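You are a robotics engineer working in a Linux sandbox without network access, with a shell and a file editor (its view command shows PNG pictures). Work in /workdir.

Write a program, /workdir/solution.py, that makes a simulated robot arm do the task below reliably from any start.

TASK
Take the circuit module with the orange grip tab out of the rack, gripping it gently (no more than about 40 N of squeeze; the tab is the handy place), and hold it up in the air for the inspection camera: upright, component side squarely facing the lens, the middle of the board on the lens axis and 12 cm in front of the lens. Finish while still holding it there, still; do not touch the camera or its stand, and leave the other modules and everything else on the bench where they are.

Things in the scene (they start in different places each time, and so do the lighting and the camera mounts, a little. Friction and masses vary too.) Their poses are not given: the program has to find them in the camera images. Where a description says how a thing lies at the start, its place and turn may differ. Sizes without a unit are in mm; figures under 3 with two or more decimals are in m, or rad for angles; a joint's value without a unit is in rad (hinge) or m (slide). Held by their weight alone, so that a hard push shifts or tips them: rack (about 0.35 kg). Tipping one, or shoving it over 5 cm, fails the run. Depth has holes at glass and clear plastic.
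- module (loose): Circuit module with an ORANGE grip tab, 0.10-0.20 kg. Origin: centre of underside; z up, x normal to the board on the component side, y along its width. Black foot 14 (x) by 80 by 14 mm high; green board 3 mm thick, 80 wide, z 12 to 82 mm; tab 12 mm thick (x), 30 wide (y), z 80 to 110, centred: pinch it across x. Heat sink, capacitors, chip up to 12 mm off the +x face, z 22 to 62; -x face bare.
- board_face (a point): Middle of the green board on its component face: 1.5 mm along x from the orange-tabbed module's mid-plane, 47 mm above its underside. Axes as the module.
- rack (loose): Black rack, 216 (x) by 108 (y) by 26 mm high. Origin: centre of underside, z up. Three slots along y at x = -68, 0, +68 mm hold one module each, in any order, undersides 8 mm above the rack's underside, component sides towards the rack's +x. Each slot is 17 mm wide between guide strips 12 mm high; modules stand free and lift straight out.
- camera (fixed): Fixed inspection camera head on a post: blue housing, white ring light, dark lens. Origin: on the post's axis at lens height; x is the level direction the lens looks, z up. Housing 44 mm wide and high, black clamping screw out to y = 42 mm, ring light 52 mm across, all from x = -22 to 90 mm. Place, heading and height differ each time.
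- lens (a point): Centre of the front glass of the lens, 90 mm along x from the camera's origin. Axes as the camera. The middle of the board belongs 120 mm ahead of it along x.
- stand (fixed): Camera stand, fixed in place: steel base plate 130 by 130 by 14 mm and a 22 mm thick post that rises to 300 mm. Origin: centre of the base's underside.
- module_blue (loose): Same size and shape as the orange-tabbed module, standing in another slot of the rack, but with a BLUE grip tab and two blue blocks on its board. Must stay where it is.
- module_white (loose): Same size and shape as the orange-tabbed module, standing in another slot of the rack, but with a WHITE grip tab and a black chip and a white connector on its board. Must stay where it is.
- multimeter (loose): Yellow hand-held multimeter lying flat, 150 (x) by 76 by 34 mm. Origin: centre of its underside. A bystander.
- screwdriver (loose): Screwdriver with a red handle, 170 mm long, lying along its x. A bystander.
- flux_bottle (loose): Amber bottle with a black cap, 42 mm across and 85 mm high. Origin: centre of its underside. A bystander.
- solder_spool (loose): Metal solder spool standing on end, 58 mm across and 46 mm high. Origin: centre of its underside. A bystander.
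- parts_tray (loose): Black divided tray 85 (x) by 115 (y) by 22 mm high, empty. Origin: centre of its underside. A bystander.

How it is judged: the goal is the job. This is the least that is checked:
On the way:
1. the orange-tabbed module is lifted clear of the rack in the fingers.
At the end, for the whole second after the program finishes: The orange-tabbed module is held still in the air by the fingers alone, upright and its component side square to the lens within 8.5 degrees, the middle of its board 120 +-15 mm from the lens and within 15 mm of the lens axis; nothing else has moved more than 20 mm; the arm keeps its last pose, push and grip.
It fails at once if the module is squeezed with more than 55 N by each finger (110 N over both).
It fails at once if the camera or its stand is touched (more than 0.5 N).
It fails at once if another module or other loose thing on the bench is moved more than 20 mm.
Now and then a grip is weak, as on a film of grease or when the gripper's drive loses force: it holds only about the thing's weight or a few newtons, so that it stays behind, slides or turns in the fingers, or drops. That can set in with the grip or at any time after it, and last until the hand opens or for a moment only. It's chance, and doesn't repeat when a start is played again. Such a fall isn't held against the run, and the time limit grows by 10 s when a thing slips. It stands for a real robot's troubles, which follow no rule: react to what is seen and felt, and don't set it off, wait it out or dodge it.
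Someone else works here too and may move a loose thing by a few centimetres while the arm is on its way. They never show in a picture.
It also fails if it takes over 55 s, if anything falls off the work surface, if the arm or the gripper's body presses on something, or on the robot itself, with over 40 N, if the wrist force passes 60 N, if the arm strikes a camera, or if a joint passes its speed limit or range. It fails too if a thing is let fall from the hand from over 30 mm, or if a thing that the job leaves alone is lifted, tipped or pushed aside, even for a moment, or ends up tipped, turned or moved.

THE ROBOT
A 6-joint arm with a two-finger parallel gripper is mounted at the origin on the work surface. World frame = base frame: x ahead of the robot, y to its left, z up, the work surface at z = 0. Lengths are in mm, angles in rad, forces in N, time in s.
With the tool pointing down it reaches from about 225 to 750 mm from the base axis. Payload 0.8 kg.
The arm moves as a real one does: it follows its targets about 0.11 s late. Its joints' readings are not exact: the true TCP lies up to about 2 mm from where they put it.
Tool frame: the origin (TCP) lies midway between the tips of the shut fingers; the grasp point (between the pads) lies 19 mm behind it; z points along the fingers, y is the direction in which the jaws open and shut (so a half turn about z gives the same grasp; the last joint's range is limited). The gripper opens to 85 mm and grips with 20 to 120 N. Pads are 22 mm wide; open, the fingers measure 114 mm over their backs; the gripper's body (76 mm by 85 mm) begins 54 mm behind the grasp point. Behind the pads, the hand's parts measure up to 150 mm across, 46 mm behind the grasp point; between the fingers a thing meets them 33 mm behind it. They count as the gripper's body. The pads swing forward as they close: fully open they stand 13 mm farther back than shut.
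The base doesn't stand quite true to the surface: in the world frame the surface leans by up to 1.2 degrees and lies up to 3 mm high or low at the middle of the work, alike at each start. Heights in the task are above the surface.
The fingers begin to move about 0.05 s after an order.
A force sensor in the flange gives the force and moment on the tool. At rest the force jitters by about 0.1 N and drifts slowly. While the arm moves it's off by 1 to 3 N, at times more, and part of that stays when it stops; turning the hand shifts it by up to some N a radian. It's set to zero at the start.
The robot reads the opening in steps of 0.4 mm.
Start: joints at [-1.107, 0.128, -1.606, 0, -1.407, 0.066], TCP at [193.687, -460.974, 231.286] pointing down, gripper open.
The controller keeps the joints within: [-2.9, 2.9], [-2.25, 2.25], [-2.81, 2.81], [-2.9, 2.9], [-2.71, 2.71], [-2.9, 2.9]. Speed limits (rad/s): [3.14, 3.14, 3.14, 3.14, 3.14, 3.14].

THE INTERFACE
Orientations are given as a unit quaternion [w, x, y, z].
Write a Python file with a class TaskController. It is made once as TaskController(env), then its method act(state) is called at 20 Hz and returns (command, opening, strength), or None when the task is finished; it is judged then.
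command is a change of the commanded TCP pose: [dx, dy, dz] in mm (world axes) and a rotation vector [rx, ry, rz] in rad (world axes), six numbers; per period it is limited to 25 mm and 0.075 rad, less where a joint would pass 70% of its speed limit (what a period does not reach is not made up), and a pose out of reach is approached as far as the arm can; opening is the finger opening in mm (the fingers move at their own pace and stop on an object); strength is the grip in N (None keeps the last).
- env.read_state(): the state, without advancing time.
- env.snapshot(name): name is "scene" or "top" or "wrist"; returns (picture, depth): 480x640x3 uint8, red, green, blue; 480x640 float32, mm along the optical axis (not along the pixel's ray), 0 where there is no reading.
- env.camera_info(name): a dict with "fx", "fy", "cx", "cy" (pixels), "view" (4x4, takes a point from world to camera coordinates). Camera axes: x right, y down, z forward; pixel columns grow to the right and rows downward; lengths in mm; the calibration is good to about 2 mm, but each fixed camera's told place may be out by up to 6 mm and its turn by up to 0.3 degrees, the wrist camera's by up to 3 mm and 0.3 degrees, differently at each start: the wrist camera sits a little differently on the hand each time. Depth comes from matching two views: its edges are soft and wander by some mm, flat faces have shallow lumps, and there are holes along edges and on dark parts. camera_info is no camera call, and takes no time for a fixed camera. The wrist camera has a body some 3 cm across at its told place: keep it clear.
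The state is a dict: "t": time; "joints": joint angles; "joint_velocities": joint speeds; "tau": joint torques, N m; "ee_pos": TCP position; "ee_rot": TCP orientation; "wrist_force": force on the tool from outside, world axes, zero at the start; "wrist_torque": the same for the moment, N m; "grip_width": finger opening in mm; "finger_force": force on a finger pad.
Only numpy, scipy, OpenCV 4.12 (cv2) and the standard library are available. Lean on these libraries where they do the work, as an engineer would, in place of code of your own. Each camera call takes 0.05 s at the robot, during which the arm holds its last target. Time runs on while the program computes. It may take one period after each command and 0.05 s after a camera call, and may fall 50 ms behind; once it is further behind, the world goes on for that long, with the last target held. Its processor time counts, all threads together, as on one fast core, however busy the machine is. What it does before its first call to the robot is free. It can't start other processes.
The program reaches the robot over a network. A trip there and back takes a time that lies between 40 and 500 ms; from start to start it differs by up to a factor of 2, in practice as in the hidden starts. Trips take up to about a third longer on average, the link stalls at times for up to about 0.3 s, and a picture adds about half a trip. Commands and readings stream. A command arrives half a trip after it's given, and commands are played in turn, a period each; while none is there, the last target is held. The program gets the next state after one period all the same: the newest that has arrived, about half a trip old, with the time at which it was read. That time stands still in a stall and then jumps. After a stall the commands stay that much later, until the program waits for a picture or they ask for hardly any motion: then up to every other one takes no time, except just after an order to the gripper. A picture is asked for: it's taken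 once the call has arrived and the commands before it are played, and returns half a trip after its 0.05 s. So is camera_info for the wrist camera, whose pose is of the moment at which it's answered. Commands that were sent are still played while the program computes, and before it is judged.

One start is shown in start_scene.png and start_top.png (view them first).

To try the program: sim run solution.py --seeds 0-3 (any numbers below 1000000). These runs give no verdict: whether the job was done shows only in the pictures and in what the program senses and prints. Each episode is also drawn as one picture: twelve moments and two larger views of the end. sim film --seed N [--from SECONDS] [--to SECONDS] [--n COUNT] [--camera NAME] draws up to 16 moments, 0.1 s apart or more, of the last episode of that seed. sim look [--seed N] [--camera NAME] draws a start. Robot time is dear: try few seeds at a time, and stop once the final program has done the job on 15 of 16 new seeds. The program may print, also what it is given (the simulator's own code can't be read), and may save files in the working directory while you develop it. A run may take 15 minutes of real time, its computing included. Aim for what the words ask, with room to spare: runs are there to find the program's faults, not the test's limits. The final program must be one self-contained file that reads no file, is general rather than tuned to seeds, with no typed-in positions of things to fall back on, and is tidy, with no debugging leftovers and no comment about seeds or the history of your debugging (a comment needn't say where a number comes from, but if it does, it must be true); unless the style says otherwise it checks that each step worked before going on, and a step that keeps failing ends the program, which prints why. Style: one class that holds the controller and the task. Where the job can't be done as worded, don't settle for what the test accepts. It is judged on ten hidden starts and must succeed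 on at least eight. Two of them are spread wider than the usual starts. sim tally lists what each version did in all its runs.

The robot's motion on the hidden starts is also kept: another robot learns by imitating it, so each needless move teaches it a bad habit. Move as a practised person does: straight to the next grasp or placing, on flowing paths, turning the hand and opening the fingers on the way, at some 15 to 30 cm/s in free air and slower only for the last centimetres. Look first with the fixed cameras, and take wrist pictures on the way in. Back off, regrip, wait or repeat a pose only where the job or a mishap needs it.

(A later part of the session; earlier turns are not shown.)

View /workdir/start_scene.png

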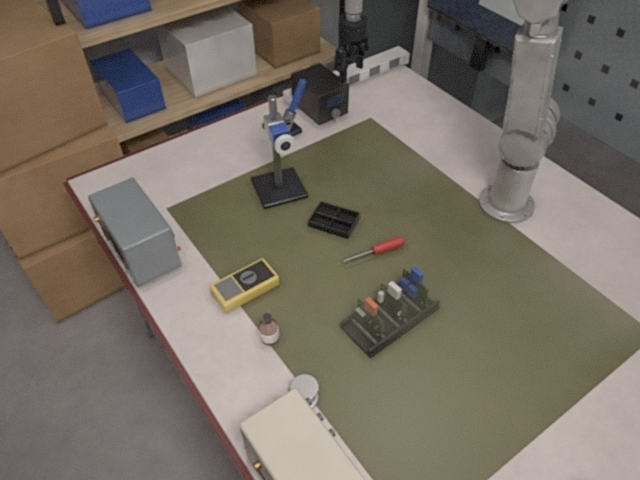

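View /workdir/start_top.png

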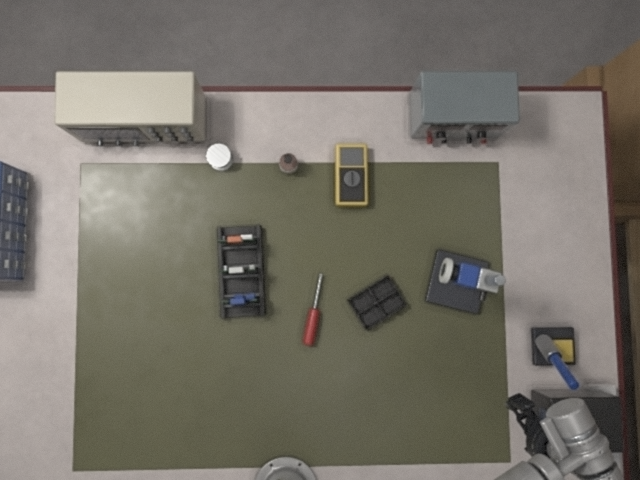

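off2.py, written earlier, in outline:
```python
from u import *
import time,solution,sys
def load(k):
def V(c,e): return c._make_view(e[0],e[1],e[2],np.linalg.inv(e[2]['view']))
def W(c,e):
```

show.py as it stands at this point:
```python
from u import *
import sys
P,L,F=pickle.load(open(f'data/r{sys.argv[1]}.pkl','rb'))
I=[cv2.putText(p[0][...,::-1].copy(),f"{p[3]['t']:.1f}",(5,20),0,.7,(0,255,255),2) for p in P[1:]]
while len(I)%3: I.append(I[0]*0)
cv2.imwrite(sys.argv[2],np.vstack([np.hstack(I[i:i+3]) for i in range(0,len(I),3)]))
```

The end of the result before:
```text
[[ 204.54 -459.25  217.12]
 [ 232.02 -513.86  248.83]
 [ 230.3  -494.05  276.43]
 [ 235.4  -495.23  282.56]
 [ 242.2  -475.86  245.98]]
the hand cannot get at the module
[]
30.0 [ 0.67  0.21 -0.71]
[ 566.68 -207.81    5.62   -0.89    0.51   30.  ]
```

```bash
cd /workdir; sim run solution.py --seeds 100-107
```

```text
seed 100: ran (11.92 s, 0.39 s of it while the program computed)
  peaks (forces smoothed over 0.04 s; joint_speed as a share of its limit): {'wrist_N': 2.83, 'joint_speed': 0.26}
  printed:
    Shown to the lens, within 0.9 mm and 0.1 degrees as measured.
seed 101: ran (13.65 s, 0.38 s of it while the program computed)
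  peaks (forces smoothed over 0.04 s; joint_speed as a share of its limit): {'wrist_N': 2.54, 'joint_speed': 0.32}
  printed:
    Shown to the lens, within 0.9 mm and 0.2 degrees as measured.
seed 102: ran (11.74 s, 0.35 s of it while the program computed)
  peaks (forces smoothed over 0.04 s; joint_speed as a share of its limit): {'wrist_N': 3.2, 'joint_speed': 0.27}
  printed:
    Shown to the lens, within 1.0 mm and 0.3 degrees as measured.
seed 103: ran (12.86 s, 0.34 s of it while the program computed)
  peaks (forces smoothed over 0.04 s; joint_speed as a share of its limit): {'wrist_N': 3.24, 'joint_speed': 0.34}
  printed:
    Shown to the lens, within 1.2 mm and 0.4 degrees as measured.
seed 104: ran (12.68 s, 0.35 s of it while the program computed)
  peaks (forces smoothed over 0.04 s; joint_speed as a share of its limit): {'wrist_N': 2.58, 'joint_speed': 0.27}
  printed:
    Shown to the lens, within 1.4 mm and 0.3 degrees as measured.
seed 105: ran (13.49 s, 0.39 s of it while the program computed)
  peaks (forces smoothed over 0.04 s; joint_speed as a share of its limit): {'wrist_N': 2.29, 'joint_speed': 0.28}
  printed:
    Shown to the lens, within 1.0 mm and 0.3 degrees as measured.
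seed 106: ran (11.7 s, 0.36 s of it while the program computed)
  peaks (forces smoothed over 0.04 s; joint_speed as a share of its limit): {'wrist_N': 2.6, 'joint_speed': 0.32}
  printed:
    Shown to the lens, within 1.4 mm and 0.3 degrees as measured.
seed 107: ran (12.33 s, 0.38 s of it while the program computed)
  peaks (forces smoothed over 0.04 s; joint_speed as a share of its limit): {'wrist_N': 4.31, 'joint_speed': 0.3}
  printed:
    Shown to the lens, within 2.5 mm and 0.8 degrees as measured.
seed 100 drawn, picture: /workdir/pics/film_31_100.png
seed 101 drawn, picture: /workdir/pics/film_31_101.png
seed 102 drawn, picture: /workdir/pics/film_31_102.png
seed 103 drawn, picture: /workdir/pics/film_31_103.png
seed 104 drawn, picture: /workdir/pics/film_31_104.png
seed 105 drawn, picture: /workdir/pics/film_31_105.png
seed 106 drawn, picture: /workdir/pics/film_31_106.png
seed 107 drawn, picture: /workdir/pics/film_31_107.png
8 run
```

```bash
cd /workdir; python3 -c "
import cv2,numpy as np
I=[cv2.imread(f'pics/film_31_{s}.png')[675:] for s in range(100,108)]
cv2.imwrite('m.png',cv2.resize(np.vstack([np.hstack(I[i:i+2]) for i in range(0,8,2)]),None,fx=.83,fy=.83,interpolation=cv2.INTER_AREA))"
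```

View /workdir/m.png

View /workdir/pics/film_31_101.png

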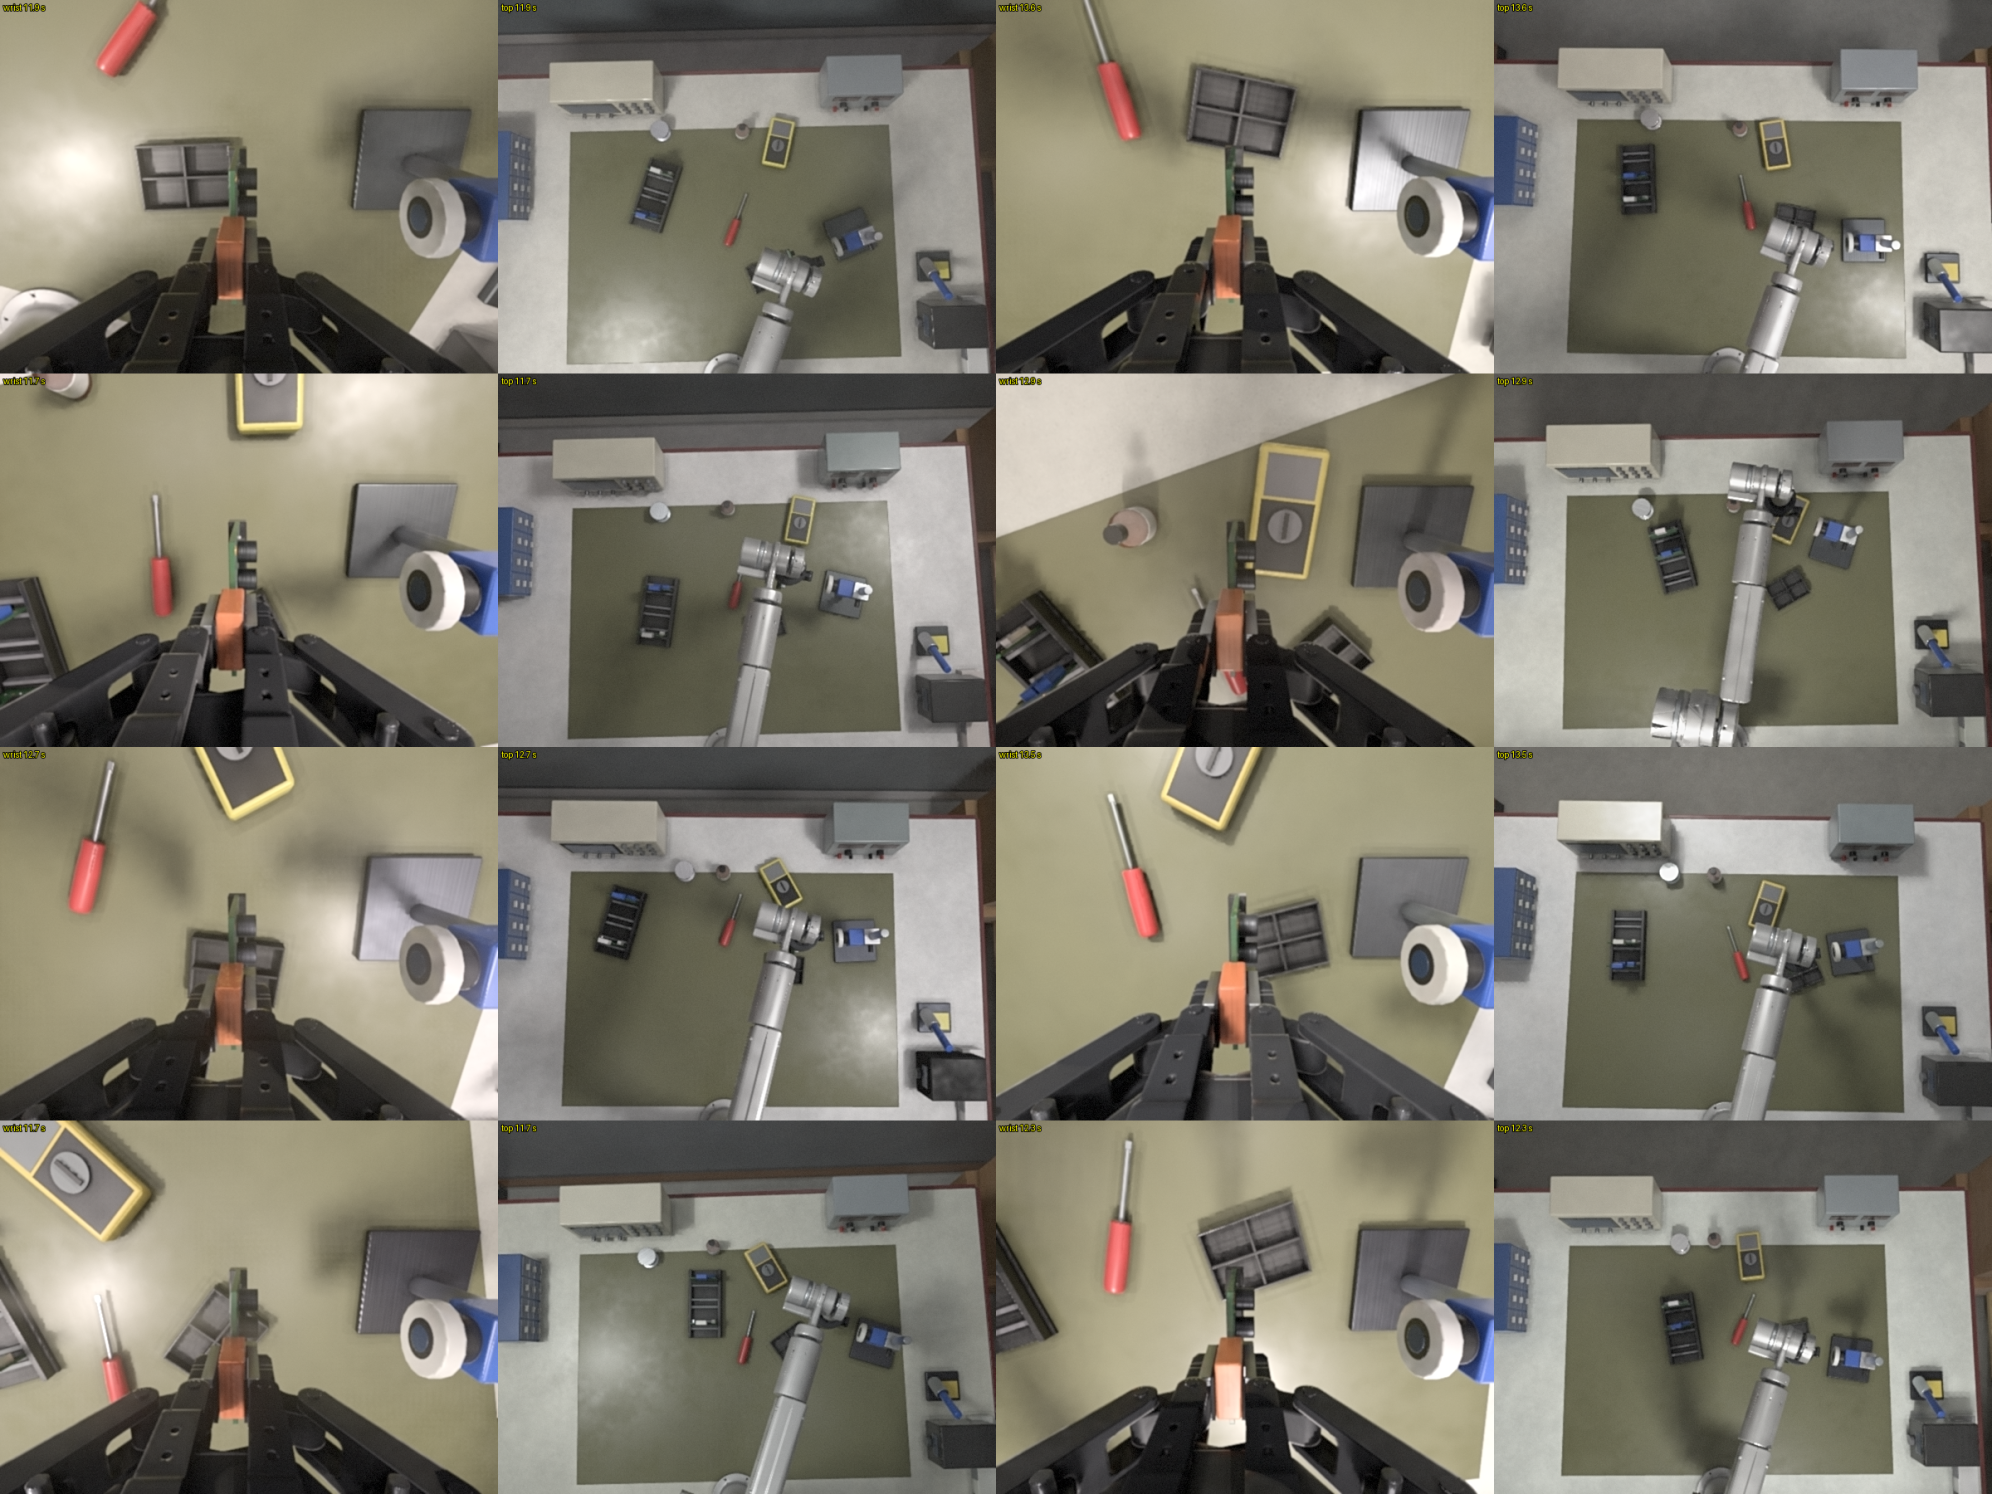

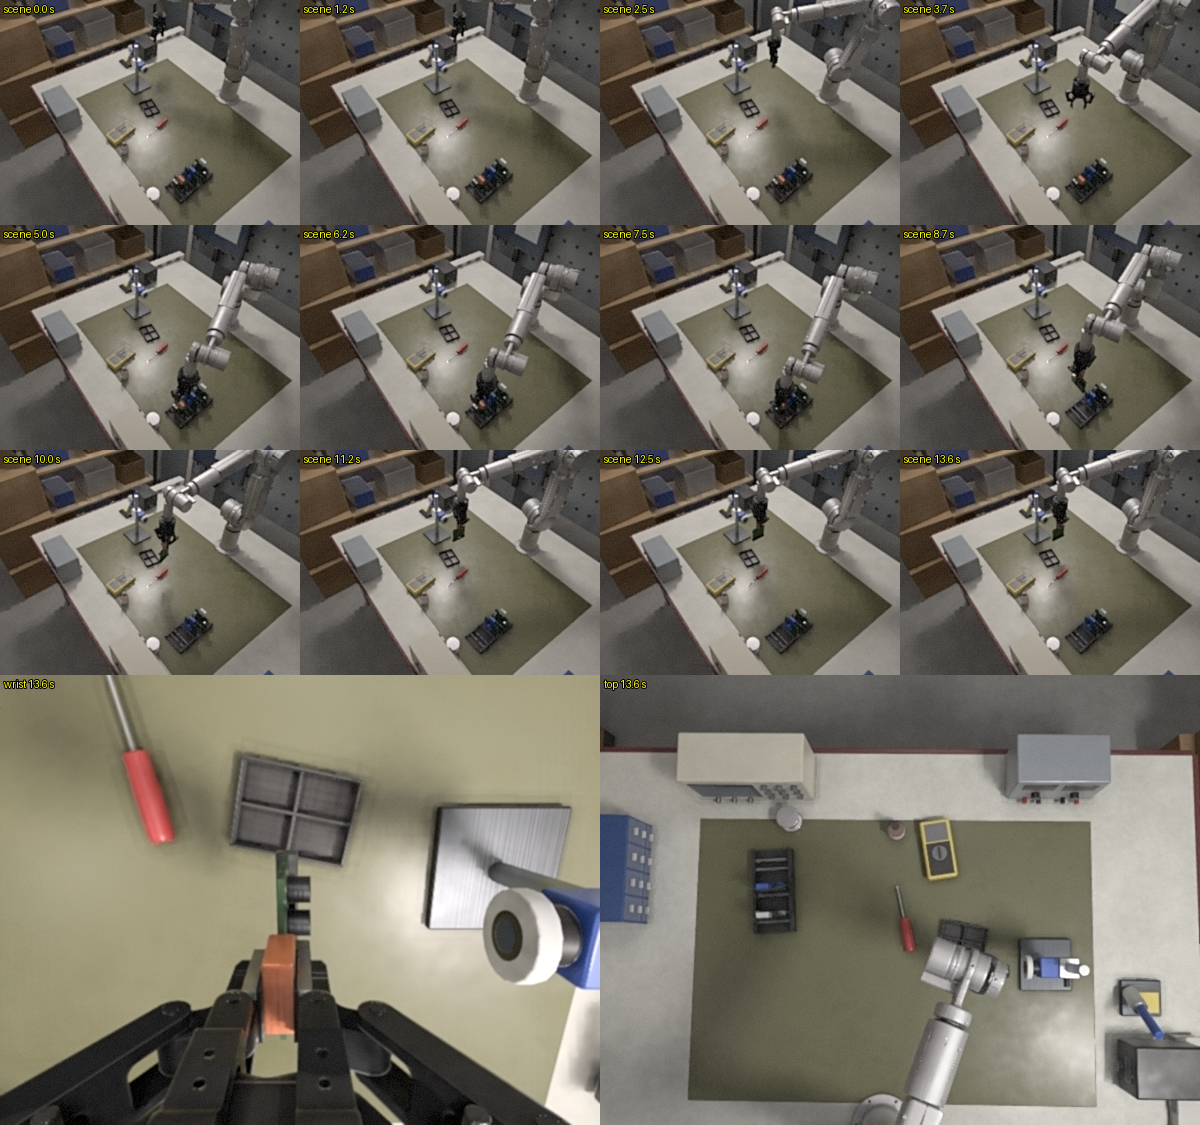

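```bash
cd /workdir; sim run solution.py --seeds 108-115 | grep -v drawn; python3 -c "
import cv2,numpy as np,glob
I=[cv2.imread(glob.glob(f'pics/film_*_{s}.png')[0])[675:] for s in range(108,116)]
cv2.imwrite('m.png',cv2.resize(np.vstack([np.hstack(I[i:i+2]) for i in range(0,8,2)]),None,fx=.83,fy=.83,interpolation=cv2.INTER_AREA))"
```

View /workdir/m.png

```text
seed 108: ran (18.56 s, 0.58 s of it while the program computed)
  peaks (forces smoothed over 0.04 s; joint_speed as a share of its limit): {'wrist_N': 3.12, 'joint_speed': 0.22}
  printed:
    The module slipped from the fingers.
    Shown to the lens, within 1.0 mm and 0.2 degrees as measured.
seed 109: ran (13.31 s, 0.38 s of it while the program computed)
  peaks (forces smoothed over 0.04 s; joint_speed as a share of its limit): {'wrist_N': 3.85, 'joint_speed': 0.31}
  printed:
    Shown to the lens, within 0.8 mm and 0.2 degrees as measured.
seed 110: ran (13.22 s, 0.41 s of it while the program computed)
  peaks (forces smoothed over 0.04 s; joint_speed as a share of its limit): {'wrist_N': 2.92, 'joint_speed': 0.23}
  printed:
    Shown to the lens, within 1.5 mm and 0.2 degrees as measured.
seed 111: ran (11.87 s, 0.39 s of it while the program computed)
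  peaks (forces smoothed over 0.04 s; joint_speed as a share of its limit): {'wrist_N': 2.56, 'joint_speed': 0.31}
  printed:
    Shown to the lens, within 0.8 mm and 0.4 degrees as measured.
seed 112: ran (11.62 s, 0.38 s of it while the program computed)
  peaks (forces smoothed over 0.04 s; joint_speed as a share of its limit): {'wrist_N': 2.93, 'joint_speed': 0.25}
  printed:
    Shown to the lens, within 0.9 mm and 0.1 degrees as measured.
seed 113: ran (12.18 s, 0.41 s of it while the program computed)
  peaks (forces smoothed over 0.04 s; joint_speed as a share of its limit): {'wrist_N': 2.55, 'joint_speed': 0.34}
  printed:
    Shown to the lens, within 0.6 mm and 0.2 degrees as measured.
seed 114: ran (11.45 s, 0.4 s of it while the program computed)
  peaks (forces smoothed over 0.04 s; joint_speed as a share of its limit): {'wrist_N': 3.16, 'joint_speed': 0.31}
  printed:
    Shown to the lens, within 1.2 mm and 0.3 degrees as measured.
seed 115: ran (12.57 s, 0.35 s of it while the program computed)
  peaks (forces smoothed over 0.04 s; joint_speed as a share of its limit): {'wrist_N': 2.95, 'joint_speed': 0.29}
  printed:
    Shown to the lens, within 1.1 mm and 0.5 degrees as measured.
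8 run
```

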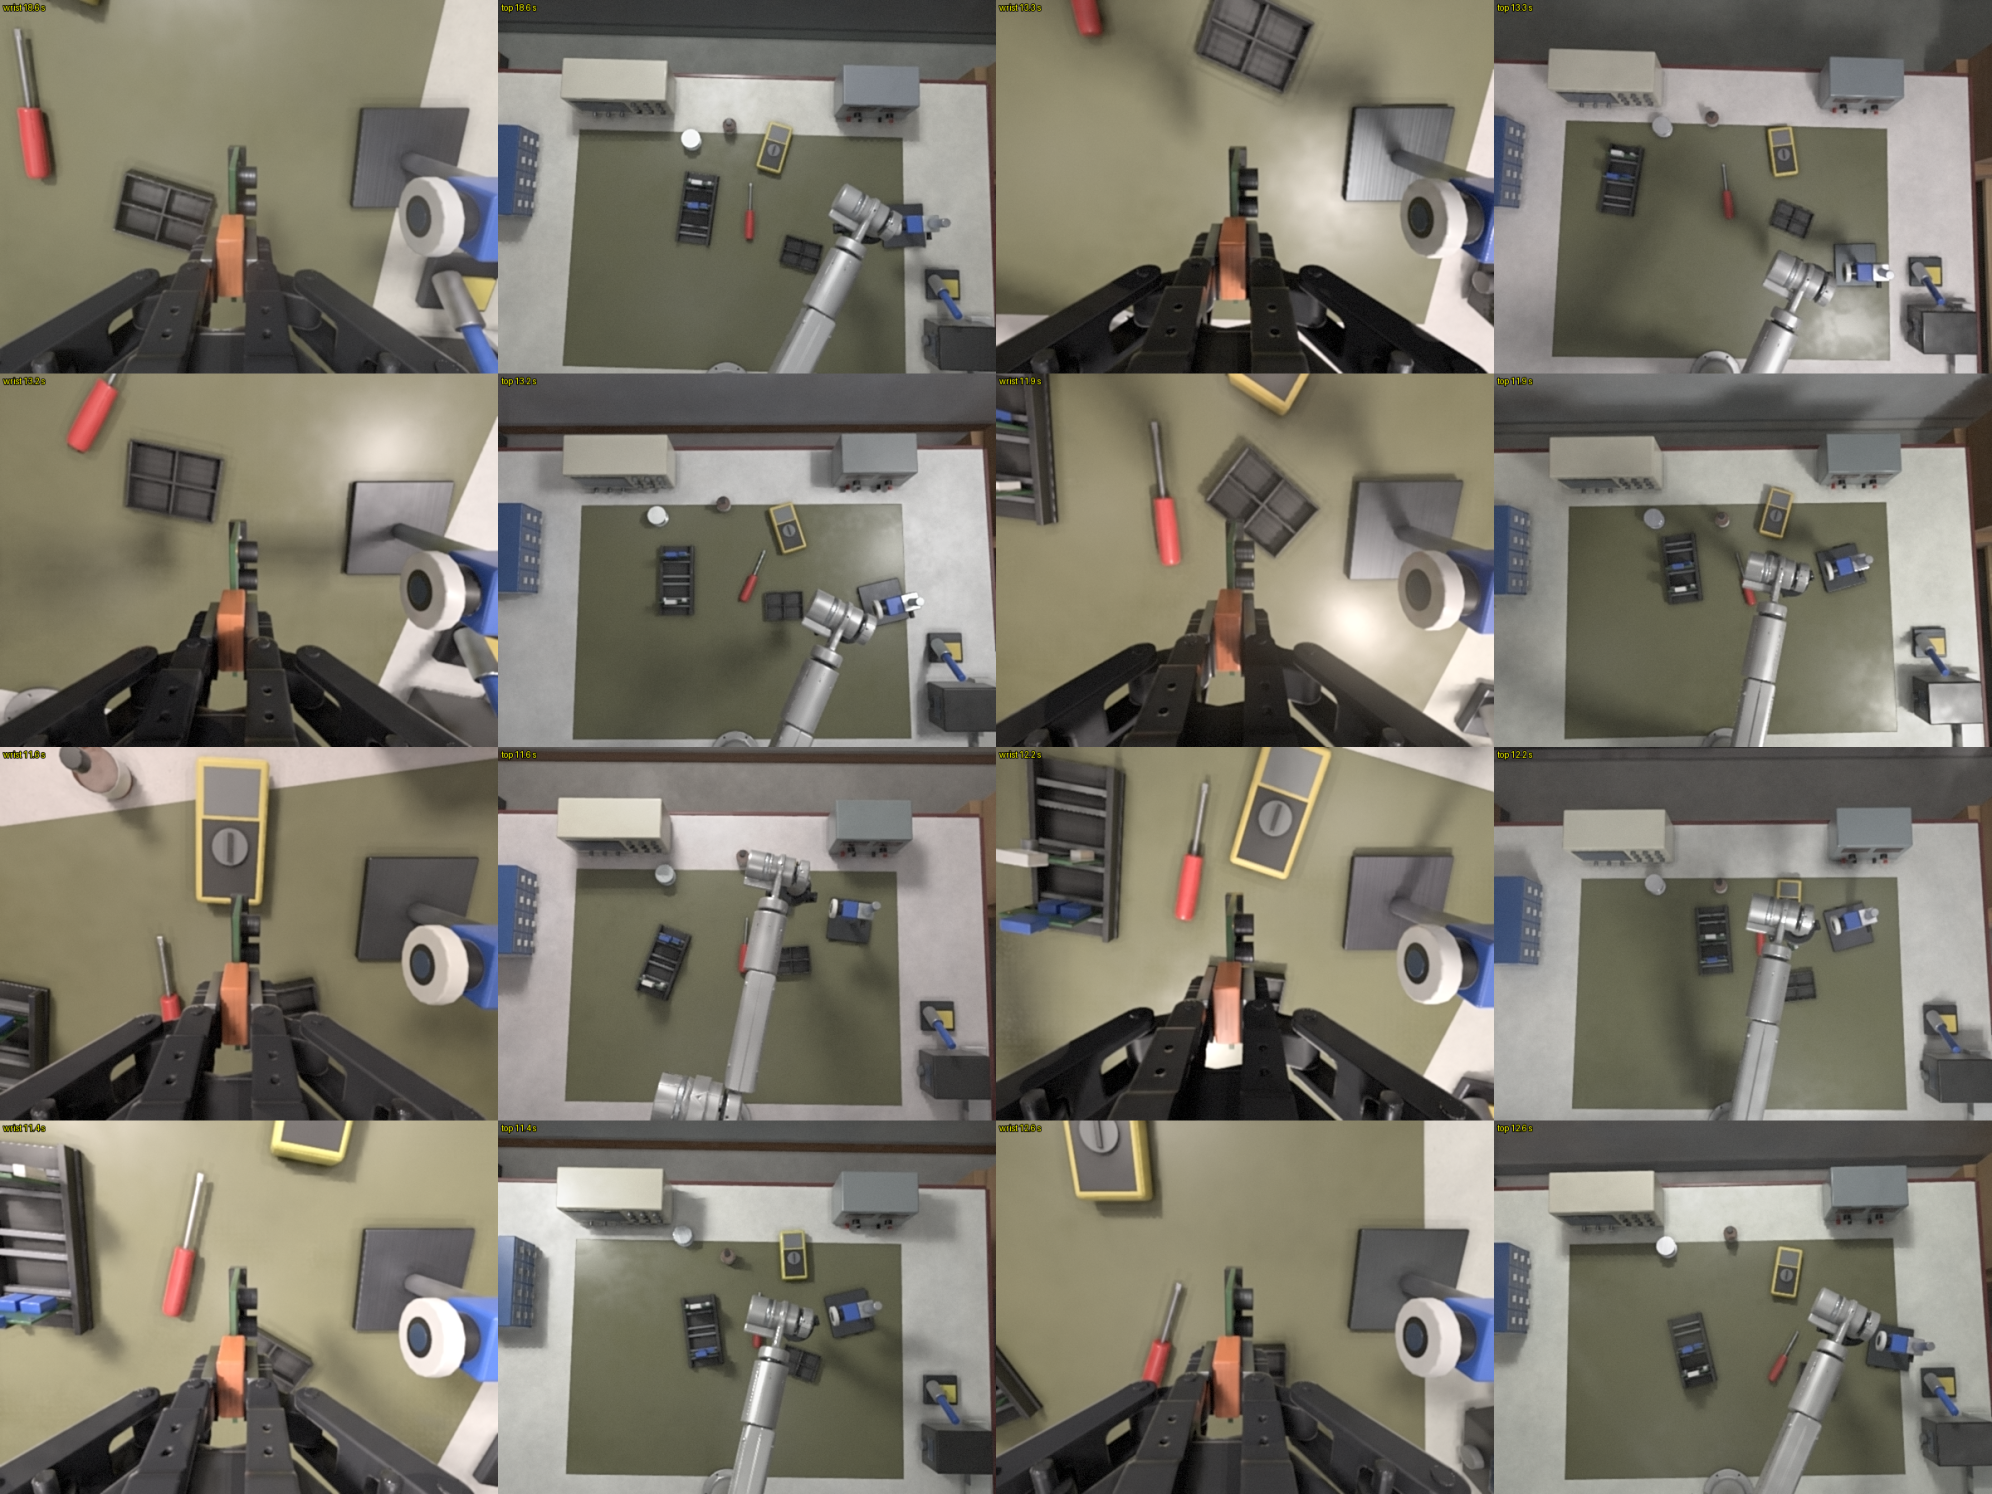

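```bash
cd /workdir; sim film --seed 108 --from 6 --to 15 --n 16 --camera wrist; cp "$(ls -t pics/part_*108.png | head -1)" m2.png; python3 -c "
import cv2,numpy as np,glob
o=[]
for s in range(100,116):
    I=cv2.imread(glob.glob(f'pics/film_*_{s}.png')[0]); a,b=I[:225,:300],I[450:675,900:]
    o.append(np.clip(cv2.absdiff(cv2.blur(a,(2,2)),cv2.blur(b,(2,2))).astype(int)*4+a//3,0,255).astype(np.uint8))
cv2.imwrite('m.png',cv2.resize(np.vstack([np.hstack(o[i:i+4]) for i in range(0,16,4)]),None,fx=1.5,fy=1.5))"; sim tally | tail -25; grep -n "_say\|seed\b\|open(" solution.py
```

View /workdir/m2.png

View /workdir/m.png

```text
picture: /workdir/pics/part_1_108.png
version 1, probe.py: 4 runs, on seeds 0-3; peak wrist force 0 N, highest fall 0 mm, largest shift of a thing to be left alone 0 mm
version 2, probe2.py: 2 runs, on seeds 0-1; peak wrist force 3 N, highest fall 0 mm, largest shift of a thing to be left alone 0 mm
version 3, dev.py: 6 runs, on seeds 2-7; peak wrist force 4 N, highest fall 0 mm, largest shift of a thing to be left alone 1 mm
version 4, dev.py: 3 runs, on seeds 8-10; peak wrist force 4 N, highest fall 139 mm, largest shift of a thing to be left alone 2 mm
version 5, dev.py: 3 runs, on seeds 8-10; peak wrist force 4 N, highest fall 140 mm, largest shift of a thing to be left alone 32 mm
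version 6, t_stay.py: 1 runs, on seeds 11; peak wrist force 3 N, highest fall 0 mm, largest shift of a thing to be left alone 0 mm
version 7, t_slide.py: 1 runs, on seeds 12; peak wrist force 3 N, highest fall 0 mm, largest shift of a thing to be left alone 0 mm
version 8, t_creep.py: 1 runs, on seeds 13; peak wrist force 4 N, highest fall 0 mm, largest shift of a thing to be left alone 0 mm
version 9, t_board.py: 2 runs, on seeds 14-15; peak wrist force 24 N, highest fall 112 mm, largest shift of a thing to be left alone 4 mm
version 10, solution.py as it stands: 16 runs, on seeds 100-115; peak wrist force 4 N, highest fall 0 mm, largest shift of a thing to be left alone 0 mm
541:    def _joints(self, tcp, seed=None):
547:        if seed is None:
549:            seed = (bearing, 0.3, -1.5, 0, -1.35, bearing - np.arctan2(tcp[1, 0], tcp[0, 0]))
550:        result = least_squares(misfit, seed, method="lm", max_nfev=120)
```

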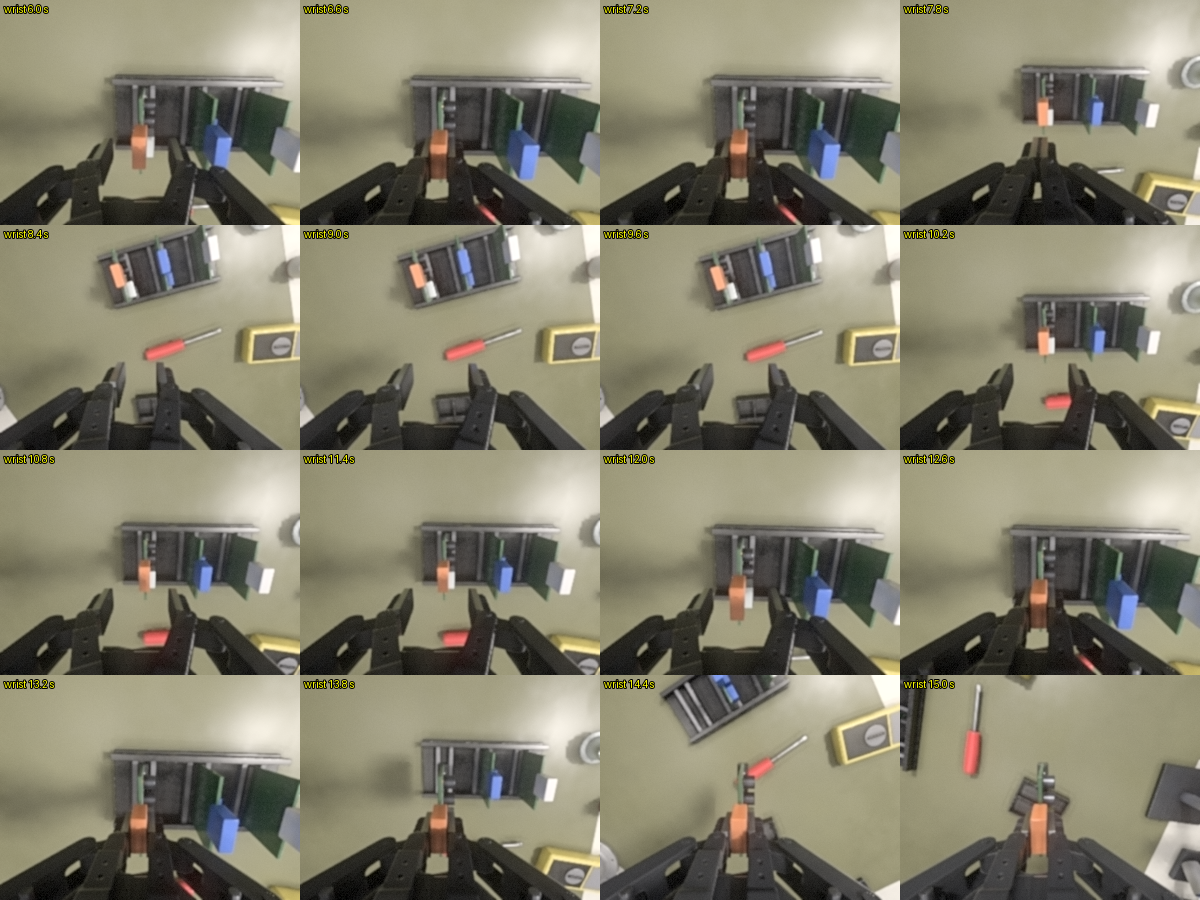

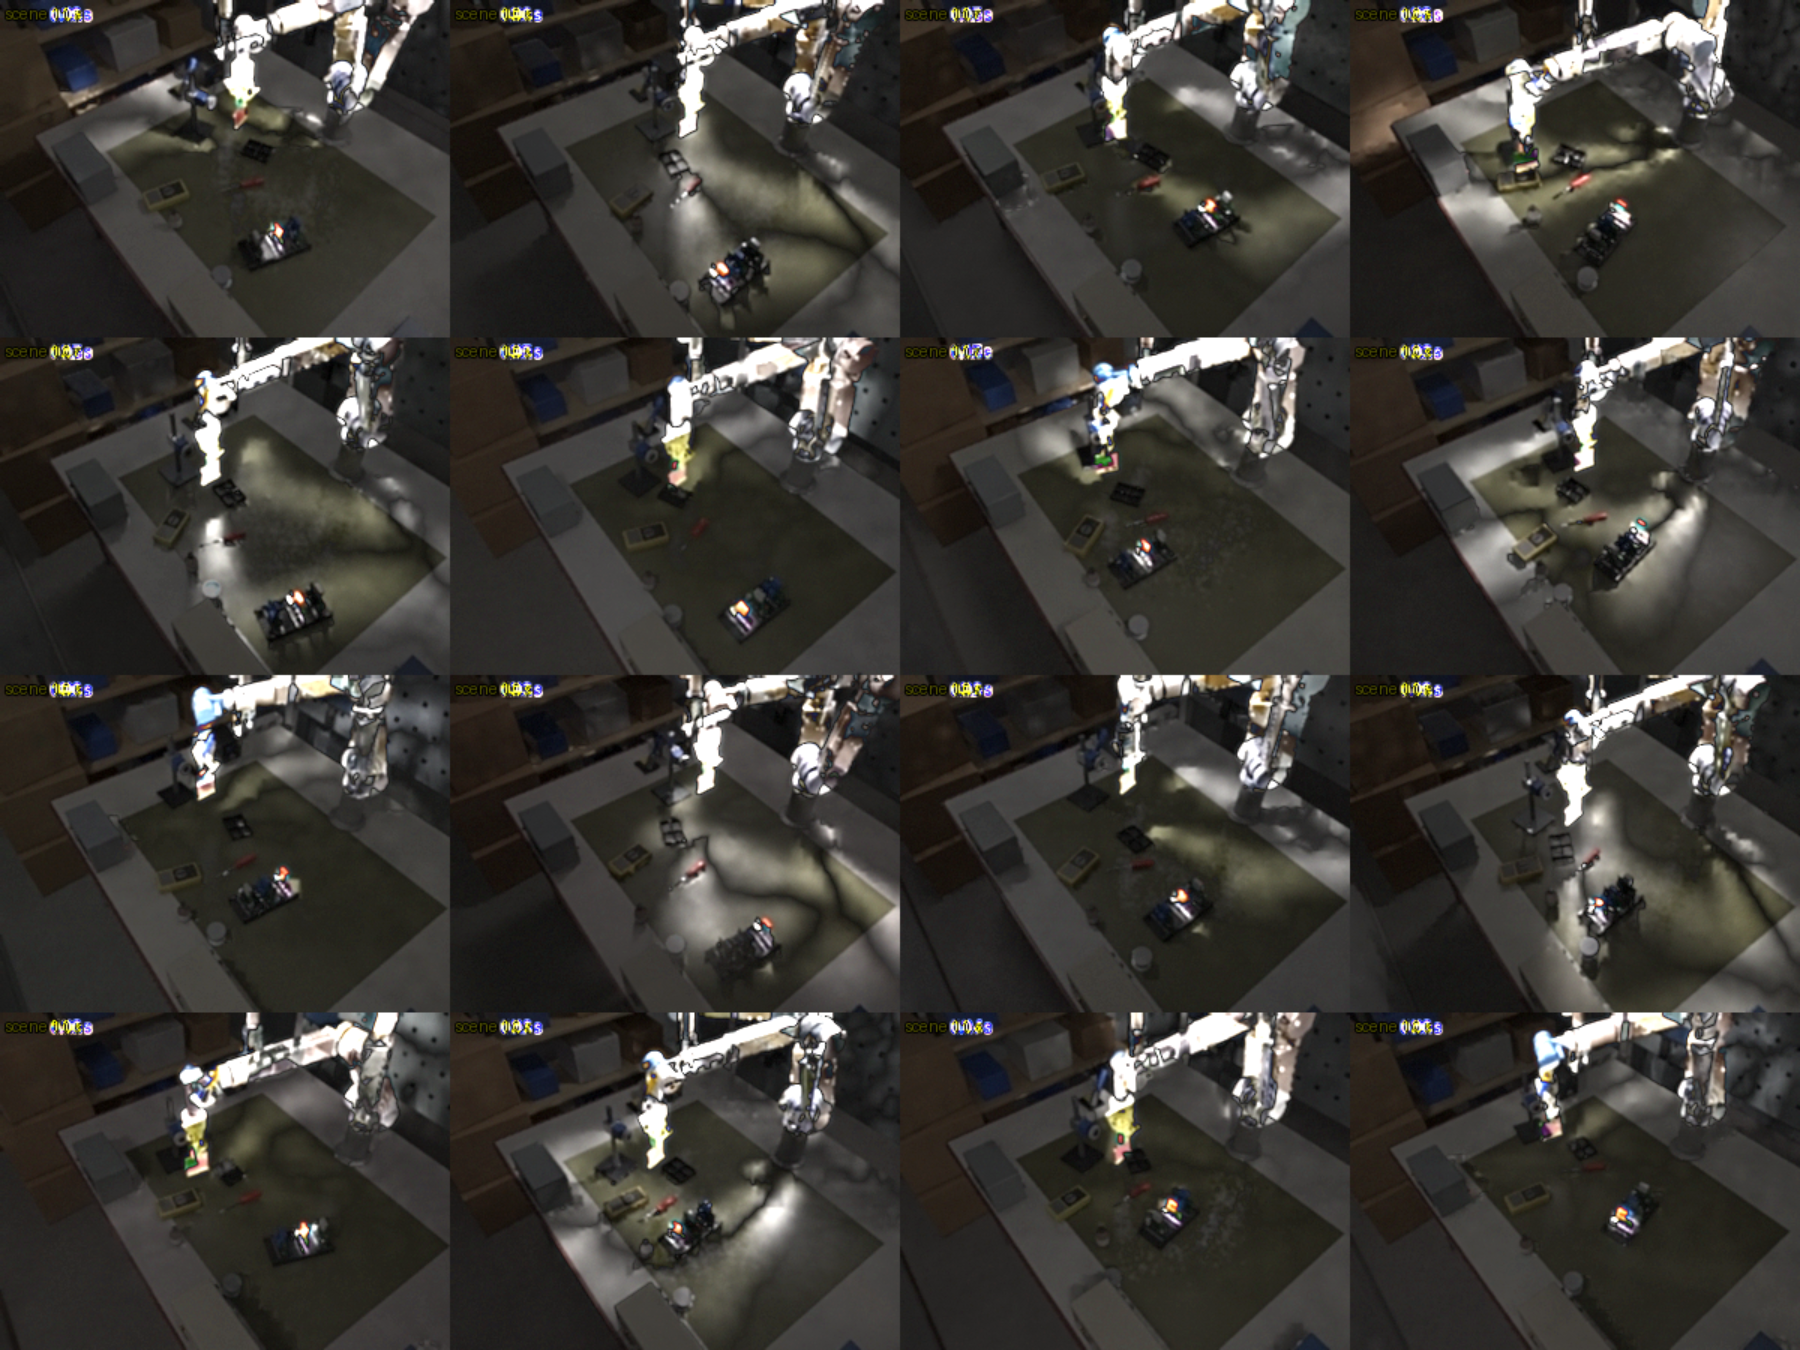

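```bash
cd /workdir; cat > a14.py <<'E'
from off2 import *
for k in (87869,41686,82015):
    c,P,L,F=load(k); print(k)
    for p in P:
        c.state=p[3]; v=V(c,p); h=c._height(v.points); H,S,Vv=cv2.split(v.hsv); ok=c._within_reach(v,800)&(abs(v.points[...,1])<400)
        red=((H<5)|(H>175))&(S>110)&(h>10)&(h<35)&ok; bl=v.blue&(h>108)&(h<125)&ok&(v.points[...,1]>0)
        print('  ',round(p[3]['t'],1),'screwdriver',(v.points[red].mean(0)[:2],int(red.sum())) if red.sum()>100 else None,'blue tab',v.points[bl].mean(0) if bl.sum()>15 else None)
E
python3 a14.py; python3 show.py 41686 m.png
```

View /workdir/m.png

```text
87869
   0.7 screwdriver (array([433.78, -48.57], dtype=float32), 292) blue tab [553.15 252.26 112.6 ]
   5.0 screwdriver None blue tab [553.29 257.02 113.29]
   9.8 screwdriver (array([436.16, -47.2 ], dtype=float32), 1739) blue tab None
   10.2 screwdriver None blue tab [590.05 261.06 109.56]
   12.7 screwdriver (array([441.58, -41.92], dtype=float32), 1688) blue tab [583.78 263.1  111.23]
41686
   0.9 screwdriver (array([401.33,  60.12], dtype=float32), 203) blue tab [477.31 234.76 114.07]
   5.1 screwdriver (array([398.71,  66.01], dtype=float32), 1411) blue tab [470.86 236.43 113.95]
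   10.7 screwdriver (array([391.9 ,  52.87], dtype=float32), 719) blue tab None
   11.3 screwdriver (array([391.56,  66.71], dtype=float32), 157) blue tab [469.88 239.96 111.66]
   13.3 screwdriver (array([389.28,  55.67], dtype=float32), 1044) blue tab None
   15.6 screwdriver (array([402.94,  54.76], dtype=float32), 691) blue tab None
   21.4 screwdriver None blue tab None
   26.6 screwdriver (array([395.45,  60.12], dtype=float32), 2875) blue tab None
   31.1 screwdriver (array([390.88,  52.96], dtype=float32), 693) blue tab None
   32.4 screwdriver (array([391.21,  52.87], dtype=float32), 724) blue tab None
82015
   0.7 screwdriver (array([466.67, -63.95], dtype=float32), 277) blue tab [687.1  264.64 109.22]
   5.4 screwdriver None blue tab [684.56 264.43 110.2 ]
   10.5 screwdriver (array([467.89, -66.47], dtype=float32), 1754) blue tab None
   11.8 screwdriver (array([468.27, -66.39], dtype=float32), 1747) blue tab None
   13.7 screwdriver (array([470.36, -68.24], dtype=float32), 1223) blue tab None
   16.9 screwdriver None blue tab None
   22.9 screwdriver None blue tab None
   27.6 screwdriver (array([466.98, -67.11], dtype=float32), 3454) blue tab None
   31.4 screwdriver (array([468.23, -67.48], dtype=float32), 2471) blue tab None
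   35.2 screwdriver (array([467.98, -66.22], dtype=float32), 1740) blue tab None
   36.2 screwdriver (array([468.68, -67.02], dtype=float32), 1764) blue tab None
```

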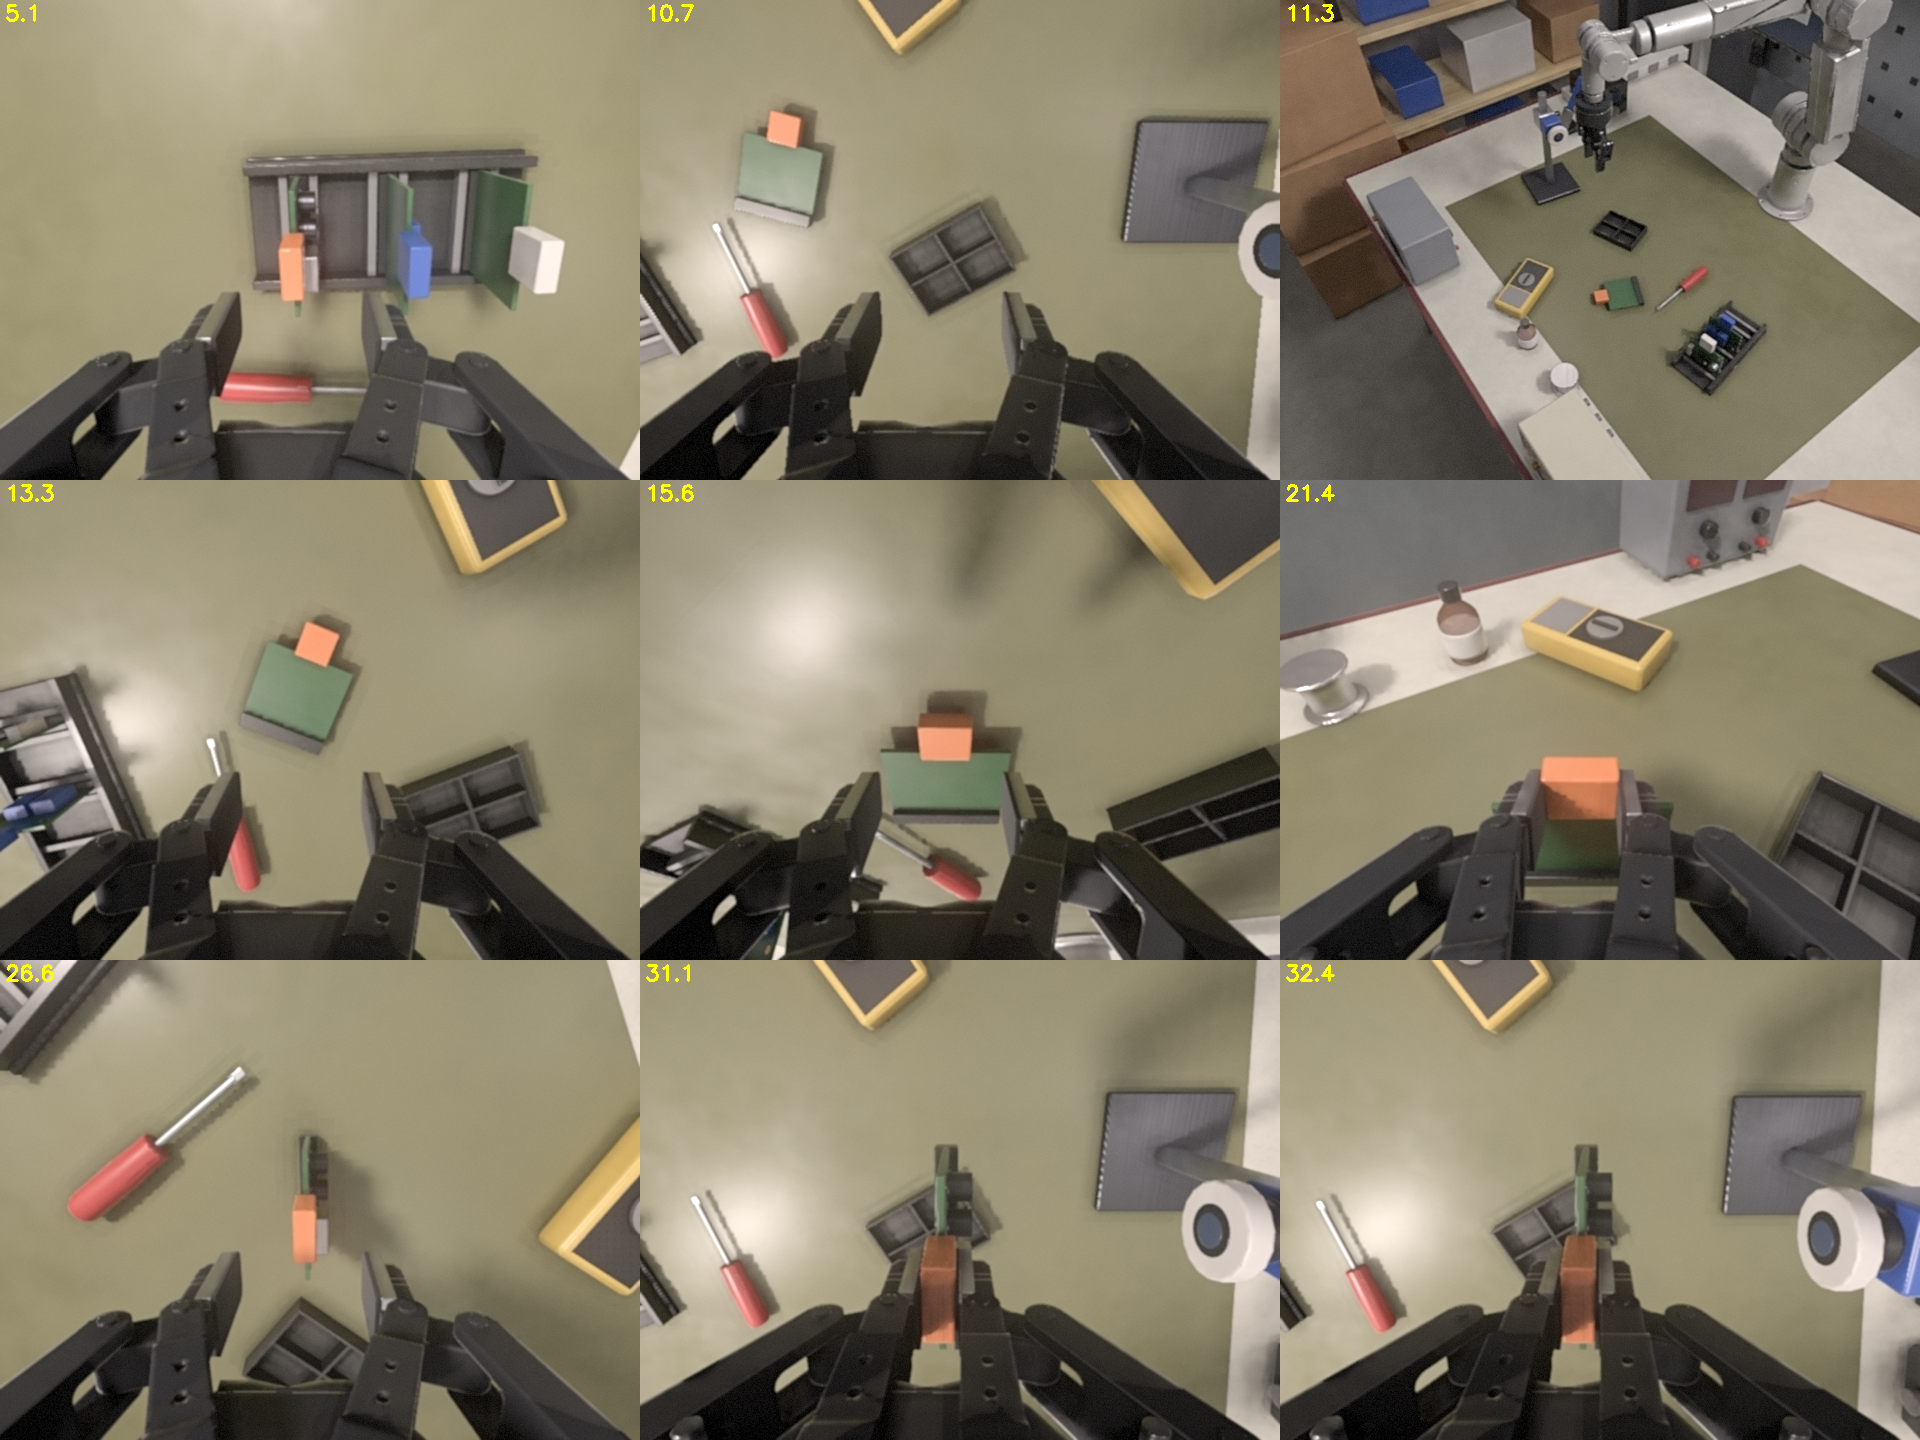

